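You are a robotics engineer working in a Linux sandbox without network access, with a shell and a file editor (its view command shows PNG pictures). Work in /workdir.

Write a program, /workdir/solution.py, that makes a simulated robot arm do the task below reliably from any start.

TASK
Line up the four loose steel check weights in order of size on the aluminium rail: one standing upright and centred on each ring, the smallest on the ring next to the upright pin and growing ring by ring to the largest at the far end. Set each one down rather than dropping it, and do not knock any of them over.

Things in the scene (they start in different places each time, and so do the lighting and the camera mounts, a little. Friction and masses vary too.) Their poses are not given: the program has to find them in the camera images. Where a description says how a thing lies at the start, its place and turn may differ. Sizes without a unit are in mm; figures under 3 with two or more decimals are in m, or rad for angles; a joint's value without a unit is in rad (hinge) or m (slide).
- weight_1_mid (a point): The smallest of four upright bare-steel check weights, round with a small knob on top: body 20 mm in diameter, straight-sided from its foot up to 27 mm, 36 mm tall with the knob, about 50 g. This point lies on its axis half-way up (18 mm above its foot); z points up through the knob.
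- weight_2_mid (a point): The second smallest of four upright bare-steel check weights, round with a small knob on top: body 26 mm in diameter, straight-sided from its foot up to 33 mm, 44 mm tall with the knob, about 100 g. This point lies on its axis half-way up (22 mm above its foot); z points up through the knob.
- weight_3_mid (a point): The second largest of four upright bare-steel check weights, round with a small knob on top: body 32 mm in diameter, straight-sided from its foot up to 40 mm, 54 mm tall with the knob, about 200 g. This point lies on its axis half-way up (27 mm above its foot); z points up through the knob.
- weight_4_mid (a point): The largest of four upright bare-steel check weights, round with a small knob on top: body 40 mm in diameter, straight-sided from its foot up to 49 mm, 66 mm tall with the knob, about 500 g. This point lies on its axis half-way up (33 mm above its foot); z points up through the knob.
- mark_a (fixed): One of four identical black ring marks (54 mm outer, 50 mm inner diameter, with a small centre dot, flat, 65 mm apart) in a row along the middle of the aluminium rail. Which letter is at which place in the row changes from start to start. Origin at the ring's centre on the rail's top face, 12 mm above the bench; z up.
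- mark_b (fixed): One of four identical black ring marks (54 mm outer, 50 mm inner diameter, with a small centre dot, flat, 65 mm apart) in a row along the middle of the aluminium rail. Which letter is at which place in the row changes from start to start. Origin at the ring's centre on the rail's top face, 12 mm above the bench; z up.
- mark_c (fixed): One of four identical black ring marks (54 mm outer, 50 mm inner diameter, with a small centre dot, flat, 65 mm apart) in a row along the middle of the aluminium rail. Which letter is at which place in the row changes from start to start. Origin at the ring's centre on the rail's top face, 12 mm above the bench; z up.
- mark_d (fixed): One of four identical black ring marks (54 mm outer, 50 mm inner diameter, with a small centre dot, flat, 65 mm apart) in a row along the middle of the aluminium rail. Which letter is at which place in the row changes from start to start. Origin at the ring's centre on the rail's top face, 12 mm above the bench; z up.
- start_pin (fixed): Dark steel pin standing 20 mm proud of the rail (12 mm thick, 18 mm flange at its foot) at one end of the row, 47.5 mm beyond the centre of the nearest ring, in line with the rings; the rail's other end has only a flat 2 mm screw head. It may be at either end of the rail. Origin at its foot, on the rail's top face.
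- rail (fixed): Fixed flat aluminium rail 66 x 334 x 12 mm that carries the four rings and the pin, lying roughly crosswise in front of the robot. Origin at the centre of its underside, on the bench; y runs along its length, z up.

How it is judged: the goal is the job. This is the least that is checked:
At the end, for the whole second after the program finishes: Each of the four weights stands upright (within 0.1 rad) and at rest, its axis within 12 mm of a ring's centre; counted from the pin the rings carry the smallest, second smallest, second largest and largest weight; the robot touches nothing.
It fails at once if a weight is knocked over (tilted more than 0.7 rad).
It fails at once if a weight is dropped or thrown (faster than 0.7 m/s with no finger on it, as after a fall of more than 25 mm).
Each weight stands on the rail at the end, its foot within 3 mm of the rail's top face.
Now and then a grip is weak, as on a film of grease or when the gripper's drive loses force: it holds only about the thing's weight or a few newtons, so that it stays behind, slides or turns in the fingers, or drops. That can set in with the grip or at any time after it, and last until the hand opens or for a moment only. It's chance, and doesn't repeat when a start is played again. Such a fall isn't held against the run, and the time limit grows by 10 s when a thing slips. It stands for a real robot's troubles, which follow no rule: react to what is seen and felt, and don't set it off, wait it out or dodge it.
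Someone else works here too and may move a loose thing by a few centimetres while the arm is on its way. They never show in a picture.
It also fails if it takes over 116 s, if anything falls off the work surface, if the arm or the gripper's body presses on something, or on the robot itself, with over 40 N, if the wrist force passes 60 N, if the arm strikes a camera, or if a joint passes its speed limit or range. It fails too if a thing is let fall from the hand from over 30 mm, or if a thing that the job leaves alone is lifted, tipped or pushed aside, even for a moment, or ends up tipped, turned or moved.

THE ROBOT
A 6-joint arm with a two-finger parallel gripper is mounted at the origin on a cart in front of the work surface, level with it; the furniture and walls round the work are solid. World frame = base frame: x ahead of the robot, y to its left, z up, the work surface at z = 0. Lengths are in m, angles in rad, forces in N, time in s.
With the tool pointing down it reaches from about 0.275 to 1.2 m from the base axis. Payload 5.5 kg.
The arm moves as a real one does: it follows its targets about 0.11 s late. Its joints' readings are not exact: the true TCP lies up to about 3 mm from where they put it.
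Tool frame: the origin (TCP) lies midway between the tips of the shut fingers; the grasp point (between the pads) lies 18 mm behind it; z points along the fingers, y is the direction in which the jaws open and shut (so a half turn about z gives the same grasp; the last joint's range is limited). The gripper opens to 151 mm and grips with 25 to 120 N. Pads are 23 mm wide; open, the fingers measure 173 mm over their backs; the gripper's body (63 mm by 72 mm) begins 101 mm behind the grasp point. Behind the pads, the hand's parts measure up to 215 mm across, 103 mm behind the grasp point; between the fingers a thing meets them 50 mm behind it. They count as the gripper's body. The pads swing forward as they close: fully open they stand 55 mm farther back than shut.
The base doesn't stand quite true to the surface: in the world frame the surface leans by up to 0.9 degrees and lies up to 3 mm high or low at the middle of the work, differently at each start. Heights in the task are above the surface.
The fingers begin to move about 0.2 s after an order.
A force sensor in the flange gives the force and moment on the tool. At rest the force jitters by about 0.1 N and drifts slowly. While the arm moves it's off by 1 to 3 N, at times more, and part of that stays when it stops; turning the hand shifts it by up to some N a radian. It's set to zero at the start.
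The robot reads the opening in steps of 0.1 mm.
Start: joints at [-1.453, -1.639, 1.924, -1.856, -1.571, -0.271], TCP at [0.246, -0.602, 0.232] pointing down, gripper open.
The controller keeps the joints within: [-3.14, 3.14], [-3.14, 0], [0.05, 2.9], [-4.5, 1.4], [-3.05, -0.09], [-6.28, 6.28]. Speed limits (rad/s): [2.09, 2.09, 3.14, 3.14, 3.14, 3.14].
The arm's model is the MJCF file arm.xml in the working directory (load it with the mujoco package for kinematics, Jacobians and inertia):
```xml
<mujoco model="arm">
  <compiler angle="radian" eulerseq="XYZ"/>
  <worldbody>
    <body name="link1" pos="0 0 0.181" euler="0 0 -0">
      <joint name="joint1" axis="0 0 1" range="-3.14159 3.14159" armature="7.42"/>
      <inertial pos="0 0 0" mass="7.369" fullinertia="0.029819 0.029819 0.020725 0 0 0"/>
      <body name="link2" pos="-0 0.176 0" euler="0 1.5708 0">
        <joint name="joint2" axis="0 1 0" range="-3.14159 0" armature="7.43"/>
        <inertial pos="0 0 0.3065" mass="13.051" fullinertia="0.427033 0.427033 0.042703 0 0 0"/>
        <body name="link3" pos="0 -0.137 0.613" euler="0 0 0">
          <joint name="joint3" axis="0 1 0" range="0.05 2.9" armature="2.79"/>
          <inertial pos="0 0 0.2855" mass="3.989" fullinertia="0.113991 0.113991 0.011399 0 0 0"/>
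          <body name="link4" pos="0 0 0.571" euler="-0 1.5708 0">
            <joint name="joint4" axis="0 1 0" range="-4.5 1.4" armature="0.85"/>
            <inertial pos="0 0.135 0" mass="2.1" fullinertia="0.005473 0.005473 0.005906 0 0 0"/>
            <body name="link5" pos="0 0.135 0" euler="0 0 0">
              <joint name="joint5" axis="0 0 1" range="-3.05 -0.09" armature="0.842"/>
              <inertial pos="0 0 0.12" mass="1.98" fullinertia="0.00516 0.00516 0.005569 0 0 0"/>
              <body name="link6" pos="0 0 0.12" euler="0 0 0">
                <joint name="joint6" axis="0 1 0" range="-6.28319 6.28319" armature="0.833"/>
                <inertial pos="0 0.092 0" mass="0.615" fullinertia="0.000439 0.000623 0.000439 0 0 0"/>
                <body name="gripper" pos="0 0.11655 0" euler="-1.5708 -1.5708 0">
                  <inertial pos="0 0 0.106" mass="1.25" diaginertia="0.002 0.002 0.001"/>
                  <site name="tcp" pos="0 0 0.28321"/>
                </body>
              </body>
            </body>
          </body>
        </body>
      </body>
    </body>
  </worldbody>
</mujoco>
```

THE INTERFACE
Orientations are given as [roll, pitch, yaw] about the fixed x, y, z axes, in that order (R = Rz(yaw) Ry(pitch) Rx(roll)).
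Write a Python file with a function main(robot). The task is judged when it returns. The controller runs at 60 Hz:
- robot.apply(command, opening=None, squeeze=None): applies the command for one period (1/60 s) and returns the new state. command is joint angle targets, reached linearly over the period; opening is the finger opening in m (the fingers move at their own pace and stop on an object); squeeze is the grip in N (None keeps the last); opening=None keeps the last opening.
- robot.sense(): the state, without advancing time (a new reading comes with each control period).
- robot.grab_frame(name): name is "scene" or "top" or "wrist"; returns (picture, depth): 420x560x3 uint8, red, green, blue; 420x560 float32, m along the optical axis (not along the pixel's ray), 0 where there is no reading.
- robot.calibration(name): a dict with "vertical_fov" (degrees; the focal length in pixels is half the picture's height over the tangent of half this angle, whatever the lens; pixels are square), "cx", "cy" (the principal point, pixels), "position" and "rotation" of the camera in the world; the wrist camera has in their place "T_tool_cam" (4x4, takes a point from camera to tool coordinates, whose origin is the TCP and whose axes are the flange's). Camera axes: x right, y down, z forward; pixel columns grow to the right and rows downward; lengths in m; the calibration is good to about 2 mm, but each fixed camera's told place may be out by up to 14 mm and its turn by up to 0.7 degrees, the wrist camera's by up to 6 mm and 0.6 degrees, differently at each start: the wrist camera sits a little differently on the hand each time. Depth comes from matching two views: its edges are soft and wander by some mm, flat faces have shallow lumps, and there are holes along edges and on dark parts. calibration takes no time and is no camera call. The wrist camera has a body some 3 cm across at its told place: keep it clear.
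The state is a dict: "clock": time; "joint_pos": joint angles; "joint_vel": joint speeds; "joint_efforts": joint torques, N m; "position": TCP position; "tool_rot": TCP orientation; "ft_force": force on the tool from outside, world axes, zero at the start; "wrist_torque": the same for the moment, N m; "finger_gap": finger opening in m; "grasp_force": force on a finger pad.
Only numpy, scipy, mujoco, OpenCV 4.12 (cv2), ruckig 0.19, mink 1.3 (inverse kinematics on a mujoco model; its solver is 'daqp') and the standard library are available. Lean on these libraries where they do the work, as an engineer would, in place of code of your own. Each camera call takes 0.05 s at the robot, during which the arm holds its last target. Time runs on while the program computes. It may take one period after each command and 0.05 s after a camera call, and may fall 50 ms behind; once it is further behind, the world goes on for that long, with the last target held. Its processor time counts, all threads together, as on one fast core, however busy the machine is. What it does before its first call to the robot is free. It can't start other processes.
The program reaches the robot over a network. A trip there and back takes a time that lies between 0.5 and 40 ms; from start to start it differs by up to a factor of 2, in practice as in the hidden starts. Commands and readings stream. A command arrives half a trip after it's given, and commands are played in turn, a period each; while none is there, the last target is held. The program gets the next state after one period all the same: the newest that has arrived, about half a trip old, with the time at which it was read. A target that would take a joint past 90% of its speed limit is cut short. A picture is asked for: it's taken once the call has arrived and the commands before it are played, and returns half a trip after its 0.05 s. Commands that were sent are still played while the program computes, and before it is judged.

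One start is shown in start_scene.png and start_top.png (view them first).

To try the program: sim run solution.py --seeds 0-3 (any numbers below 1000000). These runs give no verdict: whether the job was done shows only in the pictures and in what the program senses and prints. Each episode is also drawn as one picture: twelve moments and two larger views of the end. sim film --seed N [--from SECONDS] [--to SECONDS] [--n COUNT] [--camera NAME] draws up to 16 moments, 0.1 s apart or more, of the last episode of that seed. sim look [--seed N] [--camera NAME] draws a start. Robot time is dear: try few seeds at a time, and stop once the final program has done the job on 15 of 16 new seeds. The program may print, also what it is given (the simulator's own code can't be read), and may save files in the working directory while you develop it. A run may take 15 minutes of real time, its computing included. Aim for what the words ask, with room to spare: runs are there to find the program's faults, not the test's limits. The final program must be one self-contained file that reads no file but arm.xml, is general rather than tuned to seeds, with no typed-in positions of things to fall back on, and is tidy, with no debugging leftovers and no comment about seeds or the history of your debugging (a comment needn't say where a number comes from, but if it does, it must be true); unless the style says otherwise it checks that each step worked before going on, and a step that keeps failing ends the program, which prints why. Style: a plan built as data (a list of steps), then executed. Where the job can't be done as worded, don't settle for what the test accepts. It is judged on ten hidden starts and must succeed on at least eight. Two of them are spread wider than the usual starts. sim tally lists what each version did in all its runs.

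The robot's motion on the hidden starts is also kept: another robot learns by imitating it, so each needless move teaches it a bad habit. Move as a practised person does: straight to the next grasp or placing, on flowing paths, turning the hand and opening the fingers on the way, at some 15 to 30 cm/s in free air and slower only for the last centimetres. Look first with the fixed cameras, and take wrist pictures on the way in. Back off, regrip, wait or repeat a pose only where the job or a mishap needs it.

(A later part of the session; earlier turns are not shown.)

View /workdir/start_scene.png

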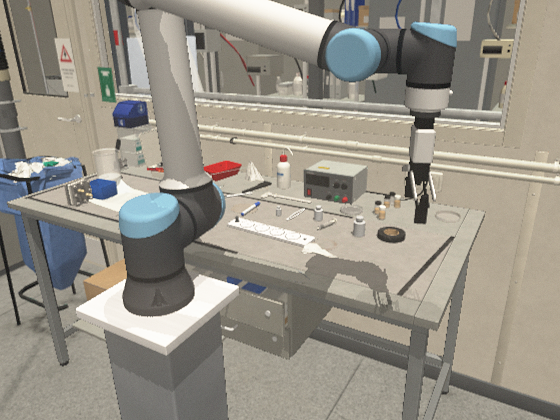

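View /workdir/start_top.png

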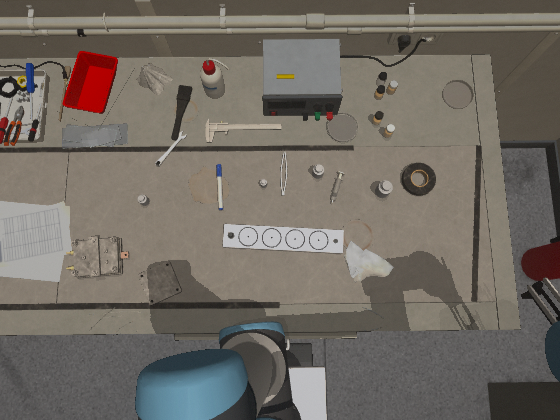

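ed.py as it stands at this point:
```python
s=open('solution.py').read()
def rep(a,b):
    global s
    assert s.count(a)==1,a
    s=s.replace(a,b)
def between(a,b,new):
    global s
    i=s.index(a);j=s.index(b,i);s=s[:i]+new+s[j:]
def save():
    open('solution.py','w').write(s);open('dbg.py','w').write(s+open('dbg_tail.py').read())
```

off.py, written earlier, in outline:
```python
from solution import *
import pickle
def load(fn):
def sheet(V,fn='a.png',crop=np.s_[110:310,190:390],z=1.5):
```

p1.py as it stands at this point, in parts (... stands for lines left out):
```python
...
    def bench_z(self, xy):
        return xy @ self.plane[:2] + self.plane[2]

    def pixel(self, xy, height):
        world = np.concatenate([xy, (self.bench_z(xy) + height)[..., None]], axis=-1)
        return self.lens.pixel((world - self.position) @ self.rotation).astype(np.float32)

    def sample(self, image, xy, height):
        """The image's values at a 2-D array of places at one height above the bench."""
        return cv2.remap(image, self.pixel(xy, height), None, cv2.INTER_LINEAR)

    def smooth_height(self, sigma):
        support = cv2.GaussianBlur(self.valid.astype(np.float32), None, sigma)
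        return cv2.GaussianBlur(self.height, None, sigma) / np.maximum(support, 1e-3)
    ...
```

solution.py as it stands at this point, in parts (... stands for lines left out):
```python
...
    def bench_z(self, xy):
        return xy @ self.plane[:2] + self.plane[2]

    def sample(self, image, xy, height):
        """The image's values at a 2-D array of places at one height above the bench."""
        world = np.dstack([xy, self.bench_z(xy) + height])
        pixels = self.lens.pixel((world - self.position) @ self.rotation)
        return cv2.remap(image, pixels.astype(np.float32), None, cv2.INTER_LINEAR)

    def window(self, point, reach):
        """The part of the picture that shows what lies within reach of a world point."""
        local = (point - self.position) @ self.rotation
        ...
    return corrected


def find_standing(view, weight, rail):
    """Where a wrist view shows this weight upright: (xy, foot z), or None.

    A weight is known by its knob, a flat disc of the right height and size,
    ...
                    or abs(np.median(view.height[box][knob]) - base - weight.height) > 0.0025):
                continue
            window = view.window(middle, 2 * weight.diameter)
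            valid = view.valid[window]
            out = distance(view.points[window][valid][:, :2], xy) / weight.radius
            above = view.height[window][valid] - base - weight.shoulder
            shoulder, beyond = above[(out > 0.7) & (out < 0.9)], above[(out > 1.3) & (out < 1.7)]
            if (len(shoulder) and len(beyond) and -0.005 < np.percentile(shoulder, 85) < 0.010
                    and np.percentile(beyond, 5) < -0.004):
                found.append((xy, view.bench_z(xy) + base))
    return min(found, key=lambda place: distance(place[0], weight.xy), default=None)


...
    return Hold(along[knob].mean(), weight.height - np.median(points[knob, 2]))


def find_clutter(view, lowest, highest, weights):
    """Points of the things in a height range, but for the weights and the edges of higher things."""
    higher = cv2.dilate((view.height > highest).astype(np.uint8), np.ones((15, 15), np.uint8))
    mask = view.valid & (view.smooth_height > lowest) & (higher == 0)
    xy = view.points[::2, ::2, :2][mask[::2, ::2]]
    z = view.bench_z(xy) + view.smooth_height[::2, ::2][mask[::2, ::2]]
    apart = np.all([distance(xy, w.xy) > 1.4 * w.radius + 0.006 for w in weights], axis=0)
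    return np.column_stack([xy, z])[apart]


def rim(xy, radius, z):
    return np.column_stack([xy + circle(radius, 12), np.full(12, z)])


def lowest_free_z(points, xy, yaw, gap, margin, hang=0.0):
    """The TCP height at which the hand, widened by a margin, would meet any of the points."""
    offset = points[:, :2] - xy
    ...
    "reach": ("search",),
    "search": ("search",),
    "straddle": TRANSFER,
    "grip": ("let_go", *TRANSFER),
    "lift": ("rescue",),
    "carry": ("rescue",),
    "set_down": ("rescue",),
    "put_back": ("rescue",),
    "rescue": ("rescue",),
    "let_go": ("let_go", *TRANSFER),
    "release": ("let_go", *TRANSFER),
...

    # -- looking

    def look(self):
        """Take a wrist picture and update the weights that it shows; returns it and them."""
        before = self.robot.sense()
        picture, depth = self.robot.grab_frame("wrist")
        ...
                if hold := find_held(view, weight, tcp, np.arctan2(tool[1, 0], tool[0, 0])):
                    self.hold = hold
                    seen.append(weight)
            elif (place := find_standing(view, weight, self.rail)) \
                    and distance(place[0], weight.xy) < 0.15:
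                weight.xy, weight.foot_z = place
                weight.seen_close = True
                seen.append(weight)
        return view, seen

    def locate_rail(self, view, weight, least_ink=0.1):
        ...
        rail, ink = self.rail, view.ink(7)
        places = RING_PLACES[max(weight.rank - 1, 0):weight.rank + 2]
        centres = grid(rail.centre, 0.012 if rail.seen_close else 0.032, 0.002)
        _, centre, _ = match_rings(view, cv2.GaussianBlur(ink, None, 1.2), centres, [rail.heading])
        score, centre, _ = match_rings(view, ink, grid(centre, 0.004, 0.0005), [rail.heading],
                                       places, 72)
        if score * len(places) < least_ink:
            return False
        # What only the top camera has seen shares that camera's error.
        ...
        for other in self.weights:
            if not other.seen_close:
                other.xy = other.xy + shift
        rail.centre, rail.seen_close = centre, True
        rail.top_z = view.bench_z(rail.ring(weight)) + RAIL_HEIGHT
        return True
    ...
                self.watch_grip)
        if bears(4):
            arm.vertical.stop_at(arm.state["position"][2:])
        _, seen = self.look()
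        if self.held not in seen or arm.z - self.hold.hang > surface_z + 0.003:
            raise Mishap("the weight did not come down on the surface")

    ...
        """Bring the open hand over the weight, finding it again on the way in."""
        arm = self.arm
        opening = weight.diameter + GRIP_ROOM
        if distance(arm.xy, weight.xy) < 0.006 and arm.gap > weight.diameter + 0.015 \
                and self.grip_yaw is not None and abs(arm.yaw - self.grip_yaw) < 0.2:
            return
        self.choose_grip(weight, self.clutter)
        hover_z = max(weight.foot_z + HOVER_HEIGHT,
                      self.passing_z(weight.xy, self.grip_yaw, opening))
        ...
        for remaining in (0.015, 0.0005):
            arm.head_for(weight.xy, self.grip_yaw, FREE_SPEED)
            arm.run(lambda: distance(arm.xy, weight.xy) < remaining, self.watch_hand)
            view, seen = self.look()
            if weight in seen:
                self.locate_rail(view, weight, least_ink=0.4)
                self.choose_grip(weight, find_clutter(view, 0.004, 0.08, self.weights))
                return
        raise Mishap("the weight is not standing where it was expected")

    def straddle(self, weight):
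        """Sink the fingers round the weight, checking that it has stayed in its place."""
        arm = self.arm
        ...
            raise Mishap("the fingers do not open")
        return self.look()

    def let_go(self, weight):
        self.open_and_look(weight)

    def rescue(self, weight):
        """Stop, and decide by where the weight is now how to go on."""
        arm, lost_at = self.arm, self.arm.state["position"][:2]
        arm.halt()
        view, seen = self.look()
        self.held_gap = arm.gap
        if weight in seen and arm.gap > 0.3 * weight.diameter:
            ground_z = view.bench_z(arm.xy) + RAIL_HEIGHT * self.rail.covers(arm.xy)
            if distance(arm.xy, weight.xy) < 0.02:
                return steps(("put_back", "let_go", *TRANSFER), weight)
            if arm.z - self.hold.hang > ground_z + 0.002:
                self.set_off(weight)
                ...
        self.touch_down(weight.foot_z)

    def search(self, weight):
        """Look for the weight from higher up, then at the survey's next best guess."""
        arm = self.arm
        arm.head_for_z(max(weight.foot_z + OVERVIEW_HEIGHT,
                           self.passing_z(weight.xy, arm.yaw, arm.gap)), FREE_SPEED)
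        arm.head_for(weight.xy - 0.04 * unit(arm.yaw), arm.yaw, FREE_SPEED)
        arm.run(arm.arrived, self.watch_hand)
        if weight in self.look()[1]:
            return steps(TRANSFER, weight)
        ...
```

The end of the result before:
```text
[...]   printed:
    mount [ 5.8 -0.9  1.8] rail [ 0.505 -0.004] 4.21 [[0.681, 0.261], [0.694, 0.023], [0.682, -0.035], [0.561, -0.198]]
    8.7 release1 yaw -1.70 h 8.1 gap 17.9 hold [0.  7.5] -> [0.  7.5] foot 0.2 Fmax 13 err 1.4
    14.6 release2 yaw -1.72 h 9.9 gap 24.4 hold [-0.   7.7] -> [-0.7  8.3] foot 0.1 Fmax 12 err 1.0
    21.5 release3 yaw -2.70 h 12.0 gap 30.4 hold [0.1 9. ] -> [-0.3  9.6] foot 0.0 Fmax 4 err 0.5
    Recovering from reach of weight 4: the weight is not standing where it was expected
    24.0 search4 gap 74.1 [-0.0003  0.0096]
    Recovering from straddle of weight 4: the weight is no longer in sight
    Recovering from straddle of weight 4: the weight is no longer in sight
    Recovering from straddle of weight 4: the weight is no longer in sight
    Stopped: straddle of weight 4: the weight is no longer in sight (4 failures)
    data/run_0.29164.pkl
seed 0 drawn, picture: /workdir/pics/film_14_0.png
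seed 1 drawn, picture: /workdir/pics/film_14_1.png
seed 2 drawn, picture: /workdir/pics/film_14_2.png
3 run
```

```bash
cd /workdir; python - <<'E'
from ed import *
rep("            valid = view.valid[window]\n","            valid = view.valid[window] & (view.height[window] < base + weight.height + 0.015)\n")
save()
E
cat > t2.py <<'E'
from off import *
import sys
for f in sys.argv[1:]:
  L,r,W,V=load(f'data/run_{f}.pkl');print(f)
  for tag,v,p,a in V:
    ink=v.ink(7);s,c,_=match_rings(v,cv2.GaussianBlur(ink,None,1.2),grid(r.centre,.03,.002),[r.heading]);s,c,h=match_rings(v,ink,grid(c,.004,.0005),r.heading+np.linspace(-.03,.03,13))
    if s>.1:r.centre=c
    o=[(w.rank+1,(x[0]*1e3).round(1).tolist()) for w in W if (x:=find_standing(v,w,r))]
    print(tag,(p*1e3).round(),'%.2f'%a['tool_rot'][2],'%.2f'%s,(c*1e3).round(1),'%.3f'%(h-r.heading),o)
E
python t2.py 0.31857 0.29164
python -c "
from off import *
L,r,W,V=load(f'data/run_0.29164.pkl');sheet([v for v in V if v[0] in('reach1','straddle1','reach3','straddle3')],crop=np.s_[60:300,150:430],z=1.1)
v=[v for v in V if v[0]=='reach3'][0][1]
for w in W:
  if x:=find_standing(v,w,r): w.xy=x[0]
c=find_clutter(v,.004,.08,W);c=c[distance(c[:,:2],W[2].xy)<.07];print(((c-[*W[2].xy,0])*1e3).round())"
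```

View /workdir/a.png

```text
0.31857
reach1 [530. 128.  96.] -0.80 0.41 [433.9  31.3] -0.005 [(1, [555.2, 139.4]), (4, [645.1, 143.5])]
reach1 [539. 154.  96.] -0.79 0.46 [433.4  31.8] -0.005 [(1, [555.7, 140.3]), (4, [644.9, 144.4])]
straddle1 [555. 141.  79.] -0.79 0.42 [432.9  32.3] -0.010 [(1, [556.1, 140.7]), (4, [645.1, 144.6])]
straddle1 [556. 141.  20.] -0.79 0.40 [432.9  32.8] -0.010 [(1, [556.0, 140.3]), (4, [645.1, 143.9])]
lift1 [556. 141.  20.] -0.79 0.43 [432.9  32.8] -0.010 [(4, [644.9, 143.8])]
set_down1 [453. 132.  42.] -1.12 0.47 [433.4  31.8] -0.030 [(4, [644.4, 138.5])]
set_down1 [432. 129.  20.] -1.17 0.45 [433.9  31.3] -0.010 [(1, [431.7, 128.7])]
release1 [431. 129.  20.] -1.17 0.45 [433.9  31.3] -0.010 [(1, [432.4, 129.3])]
reach2 [ 568. -218.   92.] -1.17 0.00 [467.9  27.8] 0.025 [(2, [582.0, -255.3])]
straddle2 [ 581. -252.   85.] -1.17 0.00 [4.434e+02 3.000e-01] -0.025 [(2, [582.7, -255.9])]
straddle2 [ 583. -256.   20.] -1.17 0.00 [399.9  -2.7] -0.030 [(2, [583.1, -256.8])]
lift2 [ 582. -256.   21.] -1.17 0.00 [403.4  -2.7] -0.030 []
set_down2 [443.  42.  43.] -1.17 0.41 [434.4  30.8] -0.010 []
set_down2 [433.  64.  21.] -1.17 0.45 [434.4  30.8] -0.010 [(2, [433.5, 63.3])]
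release2 [433.  64.  22.] -1.17 0.51 [434.4  30.8] -0.010 [(2, [433.8, 63.3])]
reach3 [568. -33.  93.] -1.17 0.12 [433.9  32.8] -0.005 [(3, [598.2, -54.5]), (4, [646.0, 142.4])]
straddle3 [598. -54.  22.] -1.17 0.24 [434.9  33.3] -0.010 [(3, [598.9, -54.6])]
lift3 [598. -54.  23.] -1.17 0.25 [434.9  32.8] -0.010 [(4, [598.2, -54.8])]
set_down3 [458.  -7.  45.] -1.17 0.27 [435.4  31.3] -0.010 [(2, [434.5, 61.7])]
set_down3 [436.  -1.  24.] -1.17 0.28 [434.9  31.3] -0.010 [(3, [436.4, -1.4])]
release3 [436.  -1.  24.] -1.17 0.35 [434.4  30.8] -0.005 [(3, [436.9, -1.3])]
reach4 [615. 121.  99.] -1.17 0.43 [432.9  32.8] -0.010 [(1, [432.5, 131.7]), (2, [434.5, 65.9]), (3, [437.4, 2.9])]
reach4 [641. 139.  99.] -1.17 0.40 [432.9  33.3] -0.010 [(1, [432.1, 132.8]), (2, [435.1, 67.3]), (4, [645.5, 144.8])]
search4 [631. 179. 166.] -1.17 0.45 [433.4  33.3] -0.010 [(1, [434.3, 131.6]), (2, [434.3, 67.2]), (3, [437.5, 4.1]), (4, [645.4, 145.4])]
reach4 [635. 169. 156.] -1.17 0.46 [433.4  33.3] -0.010 [(1, [433.1, 132.3]), (2, [434.6, 66.9]), (3, [437.9, 3.2]), (4, [645.7, 145.5])]
straddle4 [645. 146. 106.] -1.17 0.41 [433.4  33.8] -0.010 [(1, [433.4, 132.6]), (2, [435.1, 67.1]), (4, [646.1, 145.1])]
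straddle4 [646. 145.  22.] -1.17 0.22 [432.9  33.8] -0.010 [(1, [433.7, 132.0]), (4, [645.7, 144.6])]
straddle4 [645. 145.  15.] -1.17 0.21 [432.9  33.8] -0.010 [(1, [433.7, 132.0]), (4, [645.9, 144.5])]
straddle4 [645. 145.  12.] -1.17 0.21 [432.9  33.8] -0.010 [(1, [433.3, 132.1]), (4, [645.7, 144.4])]
0.29164
reach1 [666. 231. 113.] -1.69 0.14 [493.8  -5.2] 0.030 [(1, [683.8, 247.6])]
straddle1 [682. 254.  84.] -1.70 0.07 [493.3  -7.2] 0.025 [(1, [682.8, 247.9])]
straddle1 [683. 248.  20.] -1.70 0.02 [491.3  -4.7] -0.005 [(1, [682.9, 247.9]), (2, [495.6, 405.9])]
lift1 [682. 248.  25.] -1.70 0.04 [493.3  -7.2] 0.025 [(2, [495.0, 405.4])]
set_down1 [554.  99.  63.] -1.72 0.46 [491.3  -8.7] -0.015 [(2, [680.9, 14.5]), (3, [670.6, -47.6])]
set_down1 [539.  77.  20.] -1.72 0.52 [492.8  -7.7] -0.015 [(1, [538.9, 76.5]), (2, [681.4, 14.7]), (3, [671.6, -47.3])]
release1 [539.  77.  20.] -1.72 0.54 [492.8  -7.7] -0.015 [(1, [539.2, 77.0]), (2, [681.5, 14.7]), (3, [671.7, -47.5])]
reach2 [650.  28. 100.] -1.72 0.52 [492.8  -6.2] -0.020 [(2, [682.2, 16.3]), (3, [672.6, -46.2])]
reach2 [677.  17. 100.] -1.72 0.57 [493.3  -5.7] -0.020 [(1, [541.4, 78.2]), (2, [684.2, 16.2]), (3, [673.7, -46.2])]
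straddle2 [684.  16.  87.] -1.72 0.57 [493.3  -5.2] -0.020 [(1, [541.4, 78.5]), (2, [684.4, 16.5]), (3, [674.0, -46.0])]
straddle2 [684.  17.  21.] -1.72 0.44 [493.8  -4.7] -0.015 [(1, [541.4, 78.7]), (2, [684.0, 16.6]), (3, [674.5, -45.4])]
lift2 [684.  17.  23.] -1.72 0.42 [492.8  -4.7] -0.020 [(1, [541.9, 78.8]), (3, [674.4, -45.4])]
set_down2 [532.  22.  42.] -1.72 0.46 [493.3  -8.2] -0.015 [(1, [540.4, 75.4]), (3, [672.9, -48.7])]
set_down2 [509.  21.  20.] -1.72 0.50 [493.8  -8.7] -0.020 [(2, [508.9, 21.0]), (3, [671.6, -49.1])]
release2 [509.  21.  20.] -1.72 0.53 [493.8  -8.7] -0.020 [(2, [508.5, 20.9]), (3, [671.9, -49.1])]
reach3 [645. -35.  99.] -2.91 0.19 [495.8   3.3] -0.030 [(1, [546.0, 83.7]), (2, [513.0, 30.4]), (3, [672.4, -47.3]), (4, [542.8, -196.5])]
straddle3 [673. -46.  93.] -2.71 0.35 [493.8  -7.7] 0.000 [(1, [538.9, 76.7]), (2, [509.2, 21.3]), (3, [673.3, -45.6])]
straddle3 [673. -46.  20.] -2.70 0.37 [494.8  -4.7] -0.015 [(1, [542.0, 77.9]), (2, [510.6, 24.0]), (3, [673.0, -45.5])]
lift3 [672. -45.  26.] -2.70 0.35 [494.3  -4.2] -0.015 [(1, [541.3, 78.9]), (2, [510.7, 23.7])]
set_down3 [502. -35.  79.] -2.44 0.34 [494.3  -8.7] -0.005 [(4, [552.2, -204.8])]
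set_down3 [478. -36.  20.] -2.42 0.32 [494.8  -9.2] -0.020 [(3, [477.7, -36.4]), (4, [548.4, -203.7])]
release3 [478. -36.  21.] -2.42 0.39 [494.8  -8.7] -0.015 [(3, [477.8, -36.5]), (4, [548.6, -203.7])]
reach4 [ 532. -177.   97.] -2.74 0.29 [500.3  -6.7] -0.030 [(1, [546.8, 75.4]), (2, [514.8, 21.2]), (3, [482.9, -34.9]), (4, [550.2, -204.3])]
reach4 [ 545. -199.   97.] -2.80 0.38 [499.8  -6.7] -0.030 [(1, [545.9, 75.1]), (2, [514.2, 21.6]), (3, [482.6, -35.1]), (4, [552.6, -205.9])]
search4 [ 586. -191.  165.] -2.81 0.39 [496.3  -6.2] -0.015 [(1, [541.6, 76.6]), (2, [510.9, 21.0]), (3, [480.7, -35.4]), (4, [552.1, -204.7])]
reach4 [ 575. -196.  153.] -2.87 0.30 [499.8  -5.2] -0.030 [(1, [547.8, 76.0]), (2, [514.3, 23.1]), (3, [483.2, -33.6]), (4, [551.0, -204.2])]
straddle4 [ 552. -204.   95.] -2.55 0.37 [490.3  -9.2] 0.015 [(1, [533.4, 75.4]), (2, [504.0, 19.2]), (3, [476.0, -39.0]), (4, [552.8, -206.1])]
straddle4 [ 551. -205.   17.] -2.50 0.44 [497.3  -7.2] -0.020 [(1, [542.3, 75.4]), (2, [511.7, 20.1]), (3, [481.2, -37.1]), (4, [552.6, -206.3])]
straddle4 [ 551. -204.   11.] -2.50 0.46 [497.3  -7.2] -0.020 [(1, [543.2, 74.4]), (2, [512.3, 19.3]), (3, [482.4, -38.0]), (4, [553.1, -206.2])]
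straddle4 [ 551. -204.    9.] -2.50 0.45 [497.3  -6.7] -0.020 [(1, [543.1, 73.2]), (2, [512.5, 19.0]), (3, [482.7, -38.3]), (4, [552.8, -206.2])]
[[21. 22.  7.]
 [31. -7.  7.]
 [22. 19. 11.]
 [30. -5. 13.]
 [24. 15. 15.]
 [28. 18.  5.]
 [33. -2.  6.]
 [31. 14.  8.]
 [32.  3. 11.]
 [31.  5. 17.]
 [30.  7. 18.]
 [31. 10. 14.]
 [34. 13.  7.]]
```

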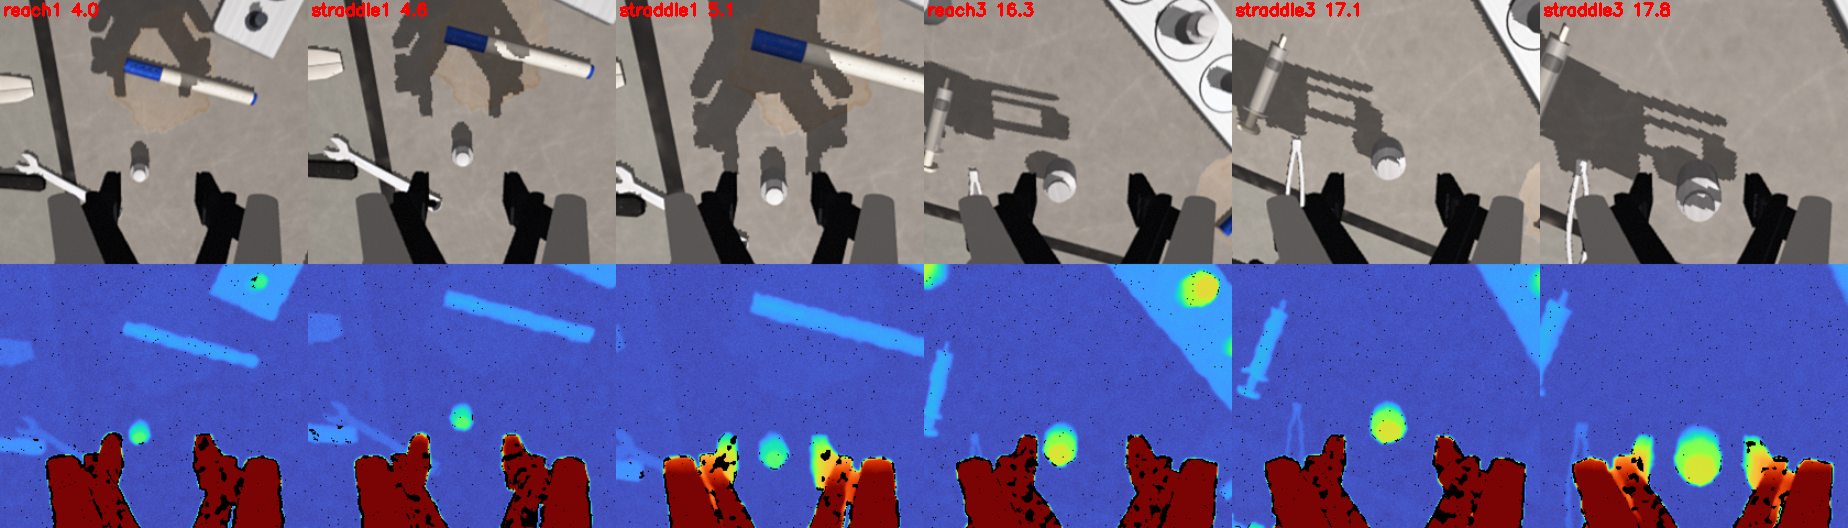

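```bash
cd /workdir; python - <<'E'
from ed import *
between("    def sample(self","    def window(",'''    def pixel(self, xy, height):
        """Where a 2-D array of places, at one height above the bench, lies in the picture."""
        world = np.dstack([xy, self.bench_z(xy) + height])
        return self.lens.pixel((world - self.position) @ self.rotation).astype(np.float32)

    def sample(self, image, xy, height):
        return cv2.remap(image, self.pixel(xy, height), None, cv2.INTER_LINEAR)

''')
between("def find_clutter(","def rim(",'''def find_clutter(view, lowest, highest, weights):
    """Points of the things in a height range, but for the weights and the soft edges round them."""
    ignored = cv2.dilate((view.height > highest).astype(np.uint8), np.ones((9, 9), np.uint8))
    for weight in weights:
        outline = (weight.xy + circle(weight.radius + 0.002, 16))[None]
        pixels = np.hstack([view.pixel(outline, z - view.bench_z(weight.xy))
                            for z in (weight.foot_z, weight.top_z)])
        cv2.fillConvexPoly(ignored, cv2.convexHull(pixels.round().astype(np.int32)), 1)
    ignored = cv2.dilate(ignored, np.ones((7, 7), np.uint8))
    mask = (view.valid & (view.smooth_height > lowest) & (ignored == 0))[::2, ::2]
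    xy = view.points[::2, ::2, :2][mask]
    return np.column_stack([xy, view.bench_z(xy) + view.smooth_height[::2, ::2][mask]])


''')
rep("find_clutter(view, 0.004, 0.08, self.weights)","find_clutter(view, 0.004, 0.08, seen)")
rep("def find_standing(view, weight, rail):\n    \"\"\"Where a wrist view shows this weight upright: (xy, foot z), or None.","def find_standing(view, weight, rail):\n    \"\"\"The places, as (xy, foot z), where a wrist view shows such a weight upright.")
rep("    return min(found, key=lambda place: distance(place[0], weight.xy), default=None)","    return found")
rep("""            shoulder, beyond = above[(out > 0.7) & (out < 0.9)], above[(out > 1.3) & (out < 1.7)]
""","""            shoulder = above[(out > 0.7) & (out < 0.9)]
            beyond = above[abs((out - 1) * weight.radius - 0.005) < 0.002]
""")
rep("np.percentile(beyond, 5) < -0.004","np.percentile(beyond, 30) < -0.006")
rep('''    def look(self):
        """Take a wrist picture and update the weights that it shows; returns it and them."""''','''    def look(self, sought):
        """Take a wrist picture and update the weights that it shows; returns it and them.

        The weight that is sought may be further from its last place than the others.
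        """''')
between("            elif (place := find_standing","        return view, seen",'''                continue
            places = [(xy, z) for xy, z in find_standing(view, weight, self.rail)
                      if distance(xy, weight.xy) < (0.2 if weight is sought else 0.06)
                      and not (self.held and distance(xy, tcp[:2]) < 0.03)]
            if places:
                weight.xy, weight.foot_z = min(places, key=lambda p: distance(p[0], weight.xy))
                weight.seen_close = True
                seen.append(weight)
''')
rep("_, seen = self.look()\n        if self.held","_, seen = self.look(self.held)\n        if self.held")
rep('''        _, centre, _ = match_rings(view, cv2.GaussianBlur(ink, None, 1.2), centres, [rail.heading])
        score, centre, _ = match_rings(view, ink, grid(centre, 0.004, 0.0005), [rail.heading],
                                       places, 72)
''','''        score, centre, heading = match_rings(view, cv2.GaussianBlur(ink, None, 1.2), centres,
                                             [rail.heading])
        if score > 0.15:
            _, centre, heading = match_rings(view, ink, grid(centre, 0.003, 0.001),
                                             heading + np.linspace(-0.03, 0.03, 11))
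        score, centre, _ = match_rings(view, ink, grid(centre, 0.003, 0.0005), [heading],
                                       places, 72)
''')
rep("rail.centre, rail.seen_close = centre, True","rail.centre, rail.heading, rail.seen_close = centre, heading, True")
between("        if distance(arm.xy, weight.xy) < 0.006 and arm.gap","        self.choose_grip(weight, self.clutter)","")
between("    def straddle(","    def grip(",'''    def sink(self, weight, goal_z, look_z):
        """Line up with the weight and head down, looking at it again at a height on the way."""
        arm = self.arm
        room = 0.012 if arm.z > weight.top_z + 0.02 else 0.005
        arm.opening = weight.diameter + GRIP_ROOM
        arm.head_for(weight.xy, self.grip_yaw, FREE_SPEED)
        if distance(arm.xy, weight.xy) > room and arm.z > weight.top_z:
            arm.head_for_z(self.passing_z(weight.xy, self.grip_yaw, arm.opening), SINK_SPEED)
        arm.run(lambda: distance(arm.xy, weight.xy) < room and abs(arm.yaw - self.grip_yaw) < 0.15,
                self.watch_hand)
        arm.head_for_z(goal_z, SINK_SPEED)
        arm.run(lambda: arm.z < look_z, self.watch_hand)
        if weight not in self.look(weight)[1]:
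            raise Mishap("the weight is no longer in sight")

    def straddle(self, weight):
        """Bring the fingers down round the weight, checking that it has stayed in its place."""
        arm = self.arm
        grip_z = weight.foot_z + self.grip_height - pad_setback(weight.diameter)
        if arm.z > weight.top_z + 0.04:
            self.sink(weight, grip_z, weight.top_z + 0.03)
        self.sink(weight, grip_z, grip_z + 0.002)
        if distance(arm.xy, weight.xy) > 0.006:
            raise Mishap("the weight is not midway between the fingers")
        if distance(arm.xy, weight.xy) > 0.0015:
            arm.head_for(weight.xy, self.grip_yaw, FREE_SPEED)

''')
between("    def let_go(","    def rescue(",'''    def let_go(self, weight):
        """Open the hand and start anew, without rising if the weight is between the fingers."""
        _, seen = self.open_and_look(weight)
        if weight in seen and distance(self.arm.xy, weight.xy) < 0.008:
            self.grip_yaw = self.arm.yaw
            return steps(TRANSFER[1:], weight)
        return steps(TRANSFER, weight)

''')
rep('("put_back", "let_go", *TRANSFER)','("put_back", "let_go")')
rep("arm.head_for(weight.xy - 0.04 * unit(arm.yaw), arm.yaw, FREE_SPEED)\n","""arm.run(lambda: arm.z > weight.foot_z + HOVER_HEIGHT - 0.01)
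        arm.head_for(weight.xy - 0.04 * unit(yaw), yaw, FREE_SPEED)
""")
rep('''        """Look for the weight from higher up, then at the survey's next best guess."""
        arm = self.arm
''','''        """Look from higher up and another side; failing that, try the survey's next guess."""
        arm, yaw = self.arm, self.arm.yaw + 0.6
''')
import ed; ed.s=ed.s.replace("self.look()","self.look(weight)").replace('("let_go", *TRANSFER)','("let_go",)')
save()
E
sed -i 's/o=\[(w.rank+1.*/o=[(w.rank+1,(x[0]*1e3).round().tolist()) for w in W for x in find_standing(v,w,r)]/; s/print(tag,.*/print(tag,o)/' t2.py; python t2.py 0.29164;  sim run dbg.py --seeds 2-5
```

```text
0.29164
reach1 [(1, [684.0, 248.0])]
straddle1 [(1, [683.0, 248.0])]
straddle1 [(1, [683.0, 248.0]), (2, [496.0, 406.0])]
lift1 [(2, [495.0, 405.0])]
set_down1 [(2, [681.0, 14.0]), (3, [671.0, -48.0])]
set_down1 [(1, [539.0, 76.0]), (2, [681.0, 15.0]), (3, [672.0, -47.0])]
release1 [(1, [539.0, 77.0]), (2, [682.0, 15.0]), (3, [672.0, -47.0])]
reach2 [(2, [682.0, 16.0]), (3, [673.0, -46.0])]
reach2 [(1, [541.0, 78.0]), (2, [684.0, 16.0]), (3, [674.0, -46.0])]
straddle2 [(1, [541.0, 78.0]), (2, [684.0, 17.0]), (3, [674.0, -46.0])]
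straddle2 [(1, [541.0, 79.0]), (2, [684.0, 17.0]), (3, [675.0, -45.0])]
lift2 [(1, [836.0, -157.0]), (1, [542.0, 79.0]), (3, [674.0, -45.0])]
set_down2 [(1, [540.0, 75.0]), (3, [673.0, -49.0])]
set_down2 [(2, [509.0, 21.0]), (3, [672.0, -49.0])]
release2 [(2, [509.0, 21.0]), (3, [672.0, -49.0])]
reach3 [(1, [546.0, 84.0]), (2, [513.0, 30.0]), (3, [672.0, -47.0]), (4, [543.0, -197.0])]
straddle3 [(1, [539.0, 77.0]), (2, [509.0, 21.0]), (3, [673.0, -46.0])]
straddle3 [(1, [542.0, 78.0]), (2, [511.0, 24.0]), (3, [673.0, -45.0])]
lift3 [(1, [541.0, 79.0]), (2, [511.0, 24.0])]
set_down3 [(4, [552.0, -205.0])]
set_down3 [(3, [478.0, -36.0]), (4, [548.0, -204.0])]
release3 [(3, [478.0, -36.0]), (4, [549.0, -204.0])]
reach4 [(1, [547.0, 75.0]), (2, [515.0, 21.0]), (3, [483.0, -35.0]), (4, [550.0, -204.0])]
reach4 [(1, [546.0, 75.0]), (2, [514.0, 22.0]), (3, [483.0, -35.0]), (4, [553.0, -206.0])]
search4 [(1, [542.0, 77.0]), (2, [511.0, 21.0]), (3, [481.0, -35.0]), (4, [552.0, -205.0])]
reach4 [(1, [1035.0, -425.0]), (1, [1056.0, -470.0]), (1, [548.0, 76.0]), (2, [514.0, 23.0]), (3, [483.0, -34.0]), (4, [551.0, -204.0])]
straddle4 [(1, [533.0, 75.0]), (2, [504.0, 19.0]), (3, [476.0, -39.0]), (4, [553.0, -206.0])]
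straddle4 [(1, [542.0, 75.0]), (2, [512.0, 20.0]), (3, [481.0, -37.0]), (4, [553.0, -206.0])]
straddle4 [(1, [543.0, 74.0]), (2, [512.0, 19.0]), (3, [482.0, -38.0]), (4, [553.0, -206.0])]
straddle4 [(1, [543.0, 73.0]), (2, [512.0, 19.0]), (3, [483.0, -38.0]), (4, [553.0, -206.0])]
seed 2: ran (28.34 s, 0.17 s of it while the program computed)
  peaks (forces smoothed over 0.04 s; joint_speed as a share of its limit): {'wrist_N': 12.81, 'joint_speed': 0.28}; upsets: ['weight_1 was moved 19 mm at 3.5 s']
  printed:
    mount [ 5.8 -0.9  1.8] rail [ 0.505 -0.004] 4.21 [[0.681, 0.261], [0.694, 0.023], [0.682, -0.035], [0.561, -0.198]]
    8.7 release1 yaw -1.70 h 8.1 gap 17.9 hold [0.  7.5] -> [0.  7.5] foot 0.2 Fmax 13 err 1.4
    14.3 release2 yaw -1.72 h 9.9 gap 24.4 hold [-0.4  8. ] -> [-0.7  8.7] foot 0.2 Fmax 13 err 0.7
    20.1 release3 yaw -1.74 h 12.0 gap 30.4 hold [0.3 9.7] -> [-0.4 10.2] foot 0.2 Fmax 12 err 0.3
    25.7 release4 yaw -1.74 h 14.7 gap 38.3 hold [ 0.4 12.4] -> [ 0.2 12.3] foot 0.3 Fmax 9 err 1.9
    26.9 withdraw4 [2.6, 0.5, 1.0, 1.6]
    The four weights stand in order on their rings.
    data/run_0.29164.pkl
seed 3: ran (27.63 s, 0.23 s of it while the program computed)
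  peaks (forces smoothed over 0.04 s; joint_speed as a share of its limit): {'wrist_N': 11.67, 'joint_speed': 0.28}; upsets: ['weight_1 was moved 25 mm at 1.0 s']
  printed:
    mount [0.7 0.3 5.2] rail [0.457 0.003] 1.83 [[0.497, -0.35], [0.558, 0.164], [0.638, -0.168], [0.666, 0.071]]
    1.7 reach1 moved 30.5
    6.7 release1 yaw -1.18 h 8.1 gap 18.1 hold [-0.3  7.6] -> [-0.7  7.2] foot 0.1 Fmax 12 err 1.0
    12.6 release2 yaw -1.18 h 9.9 gap 24.4 hold [0.2 8.5] -> [0.1 8.7] foot 0.5 Fmax 11 err 0.4
    18.8 release3 yaw -1.18 h 12.0 gap 30.5 hold [ 0.  10.7] -> [ 0.1 10.4] foot 0.5 Fmax 11 err 0.8
    25.0 release4 yaw -1.18 h 14.7 gap 38.6 hold [-0.3 12.5] -> [-0.2 12.2] foot 0.7 Fmax 7 err 1.0
    26.1 withdraw4 [6.6, 1.4, 1.1, 1.8]
    The four weights stand in order on their rings.
    data/run_0.28929.pkl
seed 4: ran (28.55 s, 0.17 s of it while the program computed)
  peaks (forces smoothed over 0.04 s; joint_speed as a share of its limit): {'wrist_N': 12.42, 'joint_speed': 0.56}
  printed:
    mount [ 0.5  0.4 -2.3] rail [ 0.487 -0.098] 1.35 [[0.621, -0.285], [0.641, -0.024], [0.698, -0.021], [0.6, 0.292]]
    6.8 release1 yaw -1.44 h 8.1 gap 17.9 hold [0.5 8. ] -> [-0.5  8.5] foot -0.4 Fmax 13 err 1.0
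    12.8 release2 yaw -2.57 h 9.9 gap 24.3 hold [-0.2  8.6] -> [-0.1  9.5] foot -0.0 Fmax 13 err 1.0
    18.9 release3 yaw -2.15 h 12.0 gap 30.3 hold [-0.2 10. ] -> [-0.6 11.1] foot 0.1 Fmax 13 err 0.3
    25.9 release4 yaw -2.14 h 14.7 gap 38.4 hold [ 0.  12.8] -> [-0.2 13.2] foot -0.2 Fmax 10 err 1.1
    27.0 withdraw4 [2.8, 1.9, 1.2, 2.0]
    The four weights stand in order on their rings.
    data/run_0.31752.pkl
seed 5: ran (29.09 s, 0.17 s of it while the program computed)
  peaks (forces smoothed over 0.04 s; joint_speed as a share of its limit): {'wrist_N': 12.69, 'joint_speed': 0.29}
  printed:
    mount [-2.5 -1.2 -0.7] rail [0.467 0.055] 1.92 [[0.628, 0.013], [0.532, -0.152], [0.535, 0.149], [0.457, -0.271]]
    7.5 release1 yaw -1.18 h 8.1 gap 17.9 hold [0.2 7.9] -> [-0.2  7.7] foot 0.2 Fmax 13 err 1.0
    13.3 release2 yaw -1.18 h 9.9 gap 24.3 hold [0.2 8.6] -> [-0.5  9.1] foot 0.2 Fmax 14 err 0.8
    18.4 release3 yaw -1.18 h 12.0 gap 30.4 hold [-0.7  9.8] -> [-0.8 10.4] foot 0.2 Fmax 11 err 0.7
    26.4 release4 yaw -0.92 h 14.7 gap 38.3 hold [ 1.4 12.7] -> [ 1.3 12.5] foot 0.3 Fmax 8 err 1.6
    27.6 withdraw4 [3.3, 1.0, 1.7, 0.7]
    The four weights stand in order on their rings.
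    data/run_0.28312.pkl
seed 2 drawn, picture: /workdir/pics/film_18_2.png
seed 3 drawn, picture: /workdir/pics/film_18_3.png
seed 4 drawn, picture: /workdir/pics/film_18_4.png
seed 5 drawn, picture: /workdir/pics/film_18_5.png
4 run
```

View /workdir/pics/film_18_4.png

```bash
cd /workdir; cat > plot.py <<'E'
from off import *
import sys
out=[]
for f in sys.argv[1:]:
  L,r,W,V=load(f'data/run_{f}.pkl');t=np.array([l[1]['clock'] for l in L]);P=np.array([l[1]['position'] for l in L]);k=np.r_[True,np.diff(t)>0]
  im=np.full((380,1800,3),255,'u1');sp=np.linalg.norm(np.gradient(P[k],t[k],axis=0),axis=1)
  for y,c in((P[k,2]*1500,(255,0,0)),(sp*800,(0,0,255)),(-np.array([l[2][2] for l in L])[k]*100,(0,160,0)),(np.array([l[1]['finger_gap'] for l in L])[k]*1500,(0,0,0))):
    cv2.polylines(im,[np.c_[t[k]*1790/t[-1],370-y].astype('i4')],False,c,1,cv2.LINE_AA)
  out.append(im)
cv2.imwrite('b.png',np.vstack(out))
E
python plot.py 0.28929 0.31752 0.28312; python -c "
from off import *
A=[]
for f in ('0.29164','0.28929','0.31752','0.28312'): A+=load(f'data/run_{f}.pkl')[3][-1:]
sheet(A,crop=np.s_[0:340,130:430],z=1.)"
```

View /workdir/b.png

View /workdir/a.png

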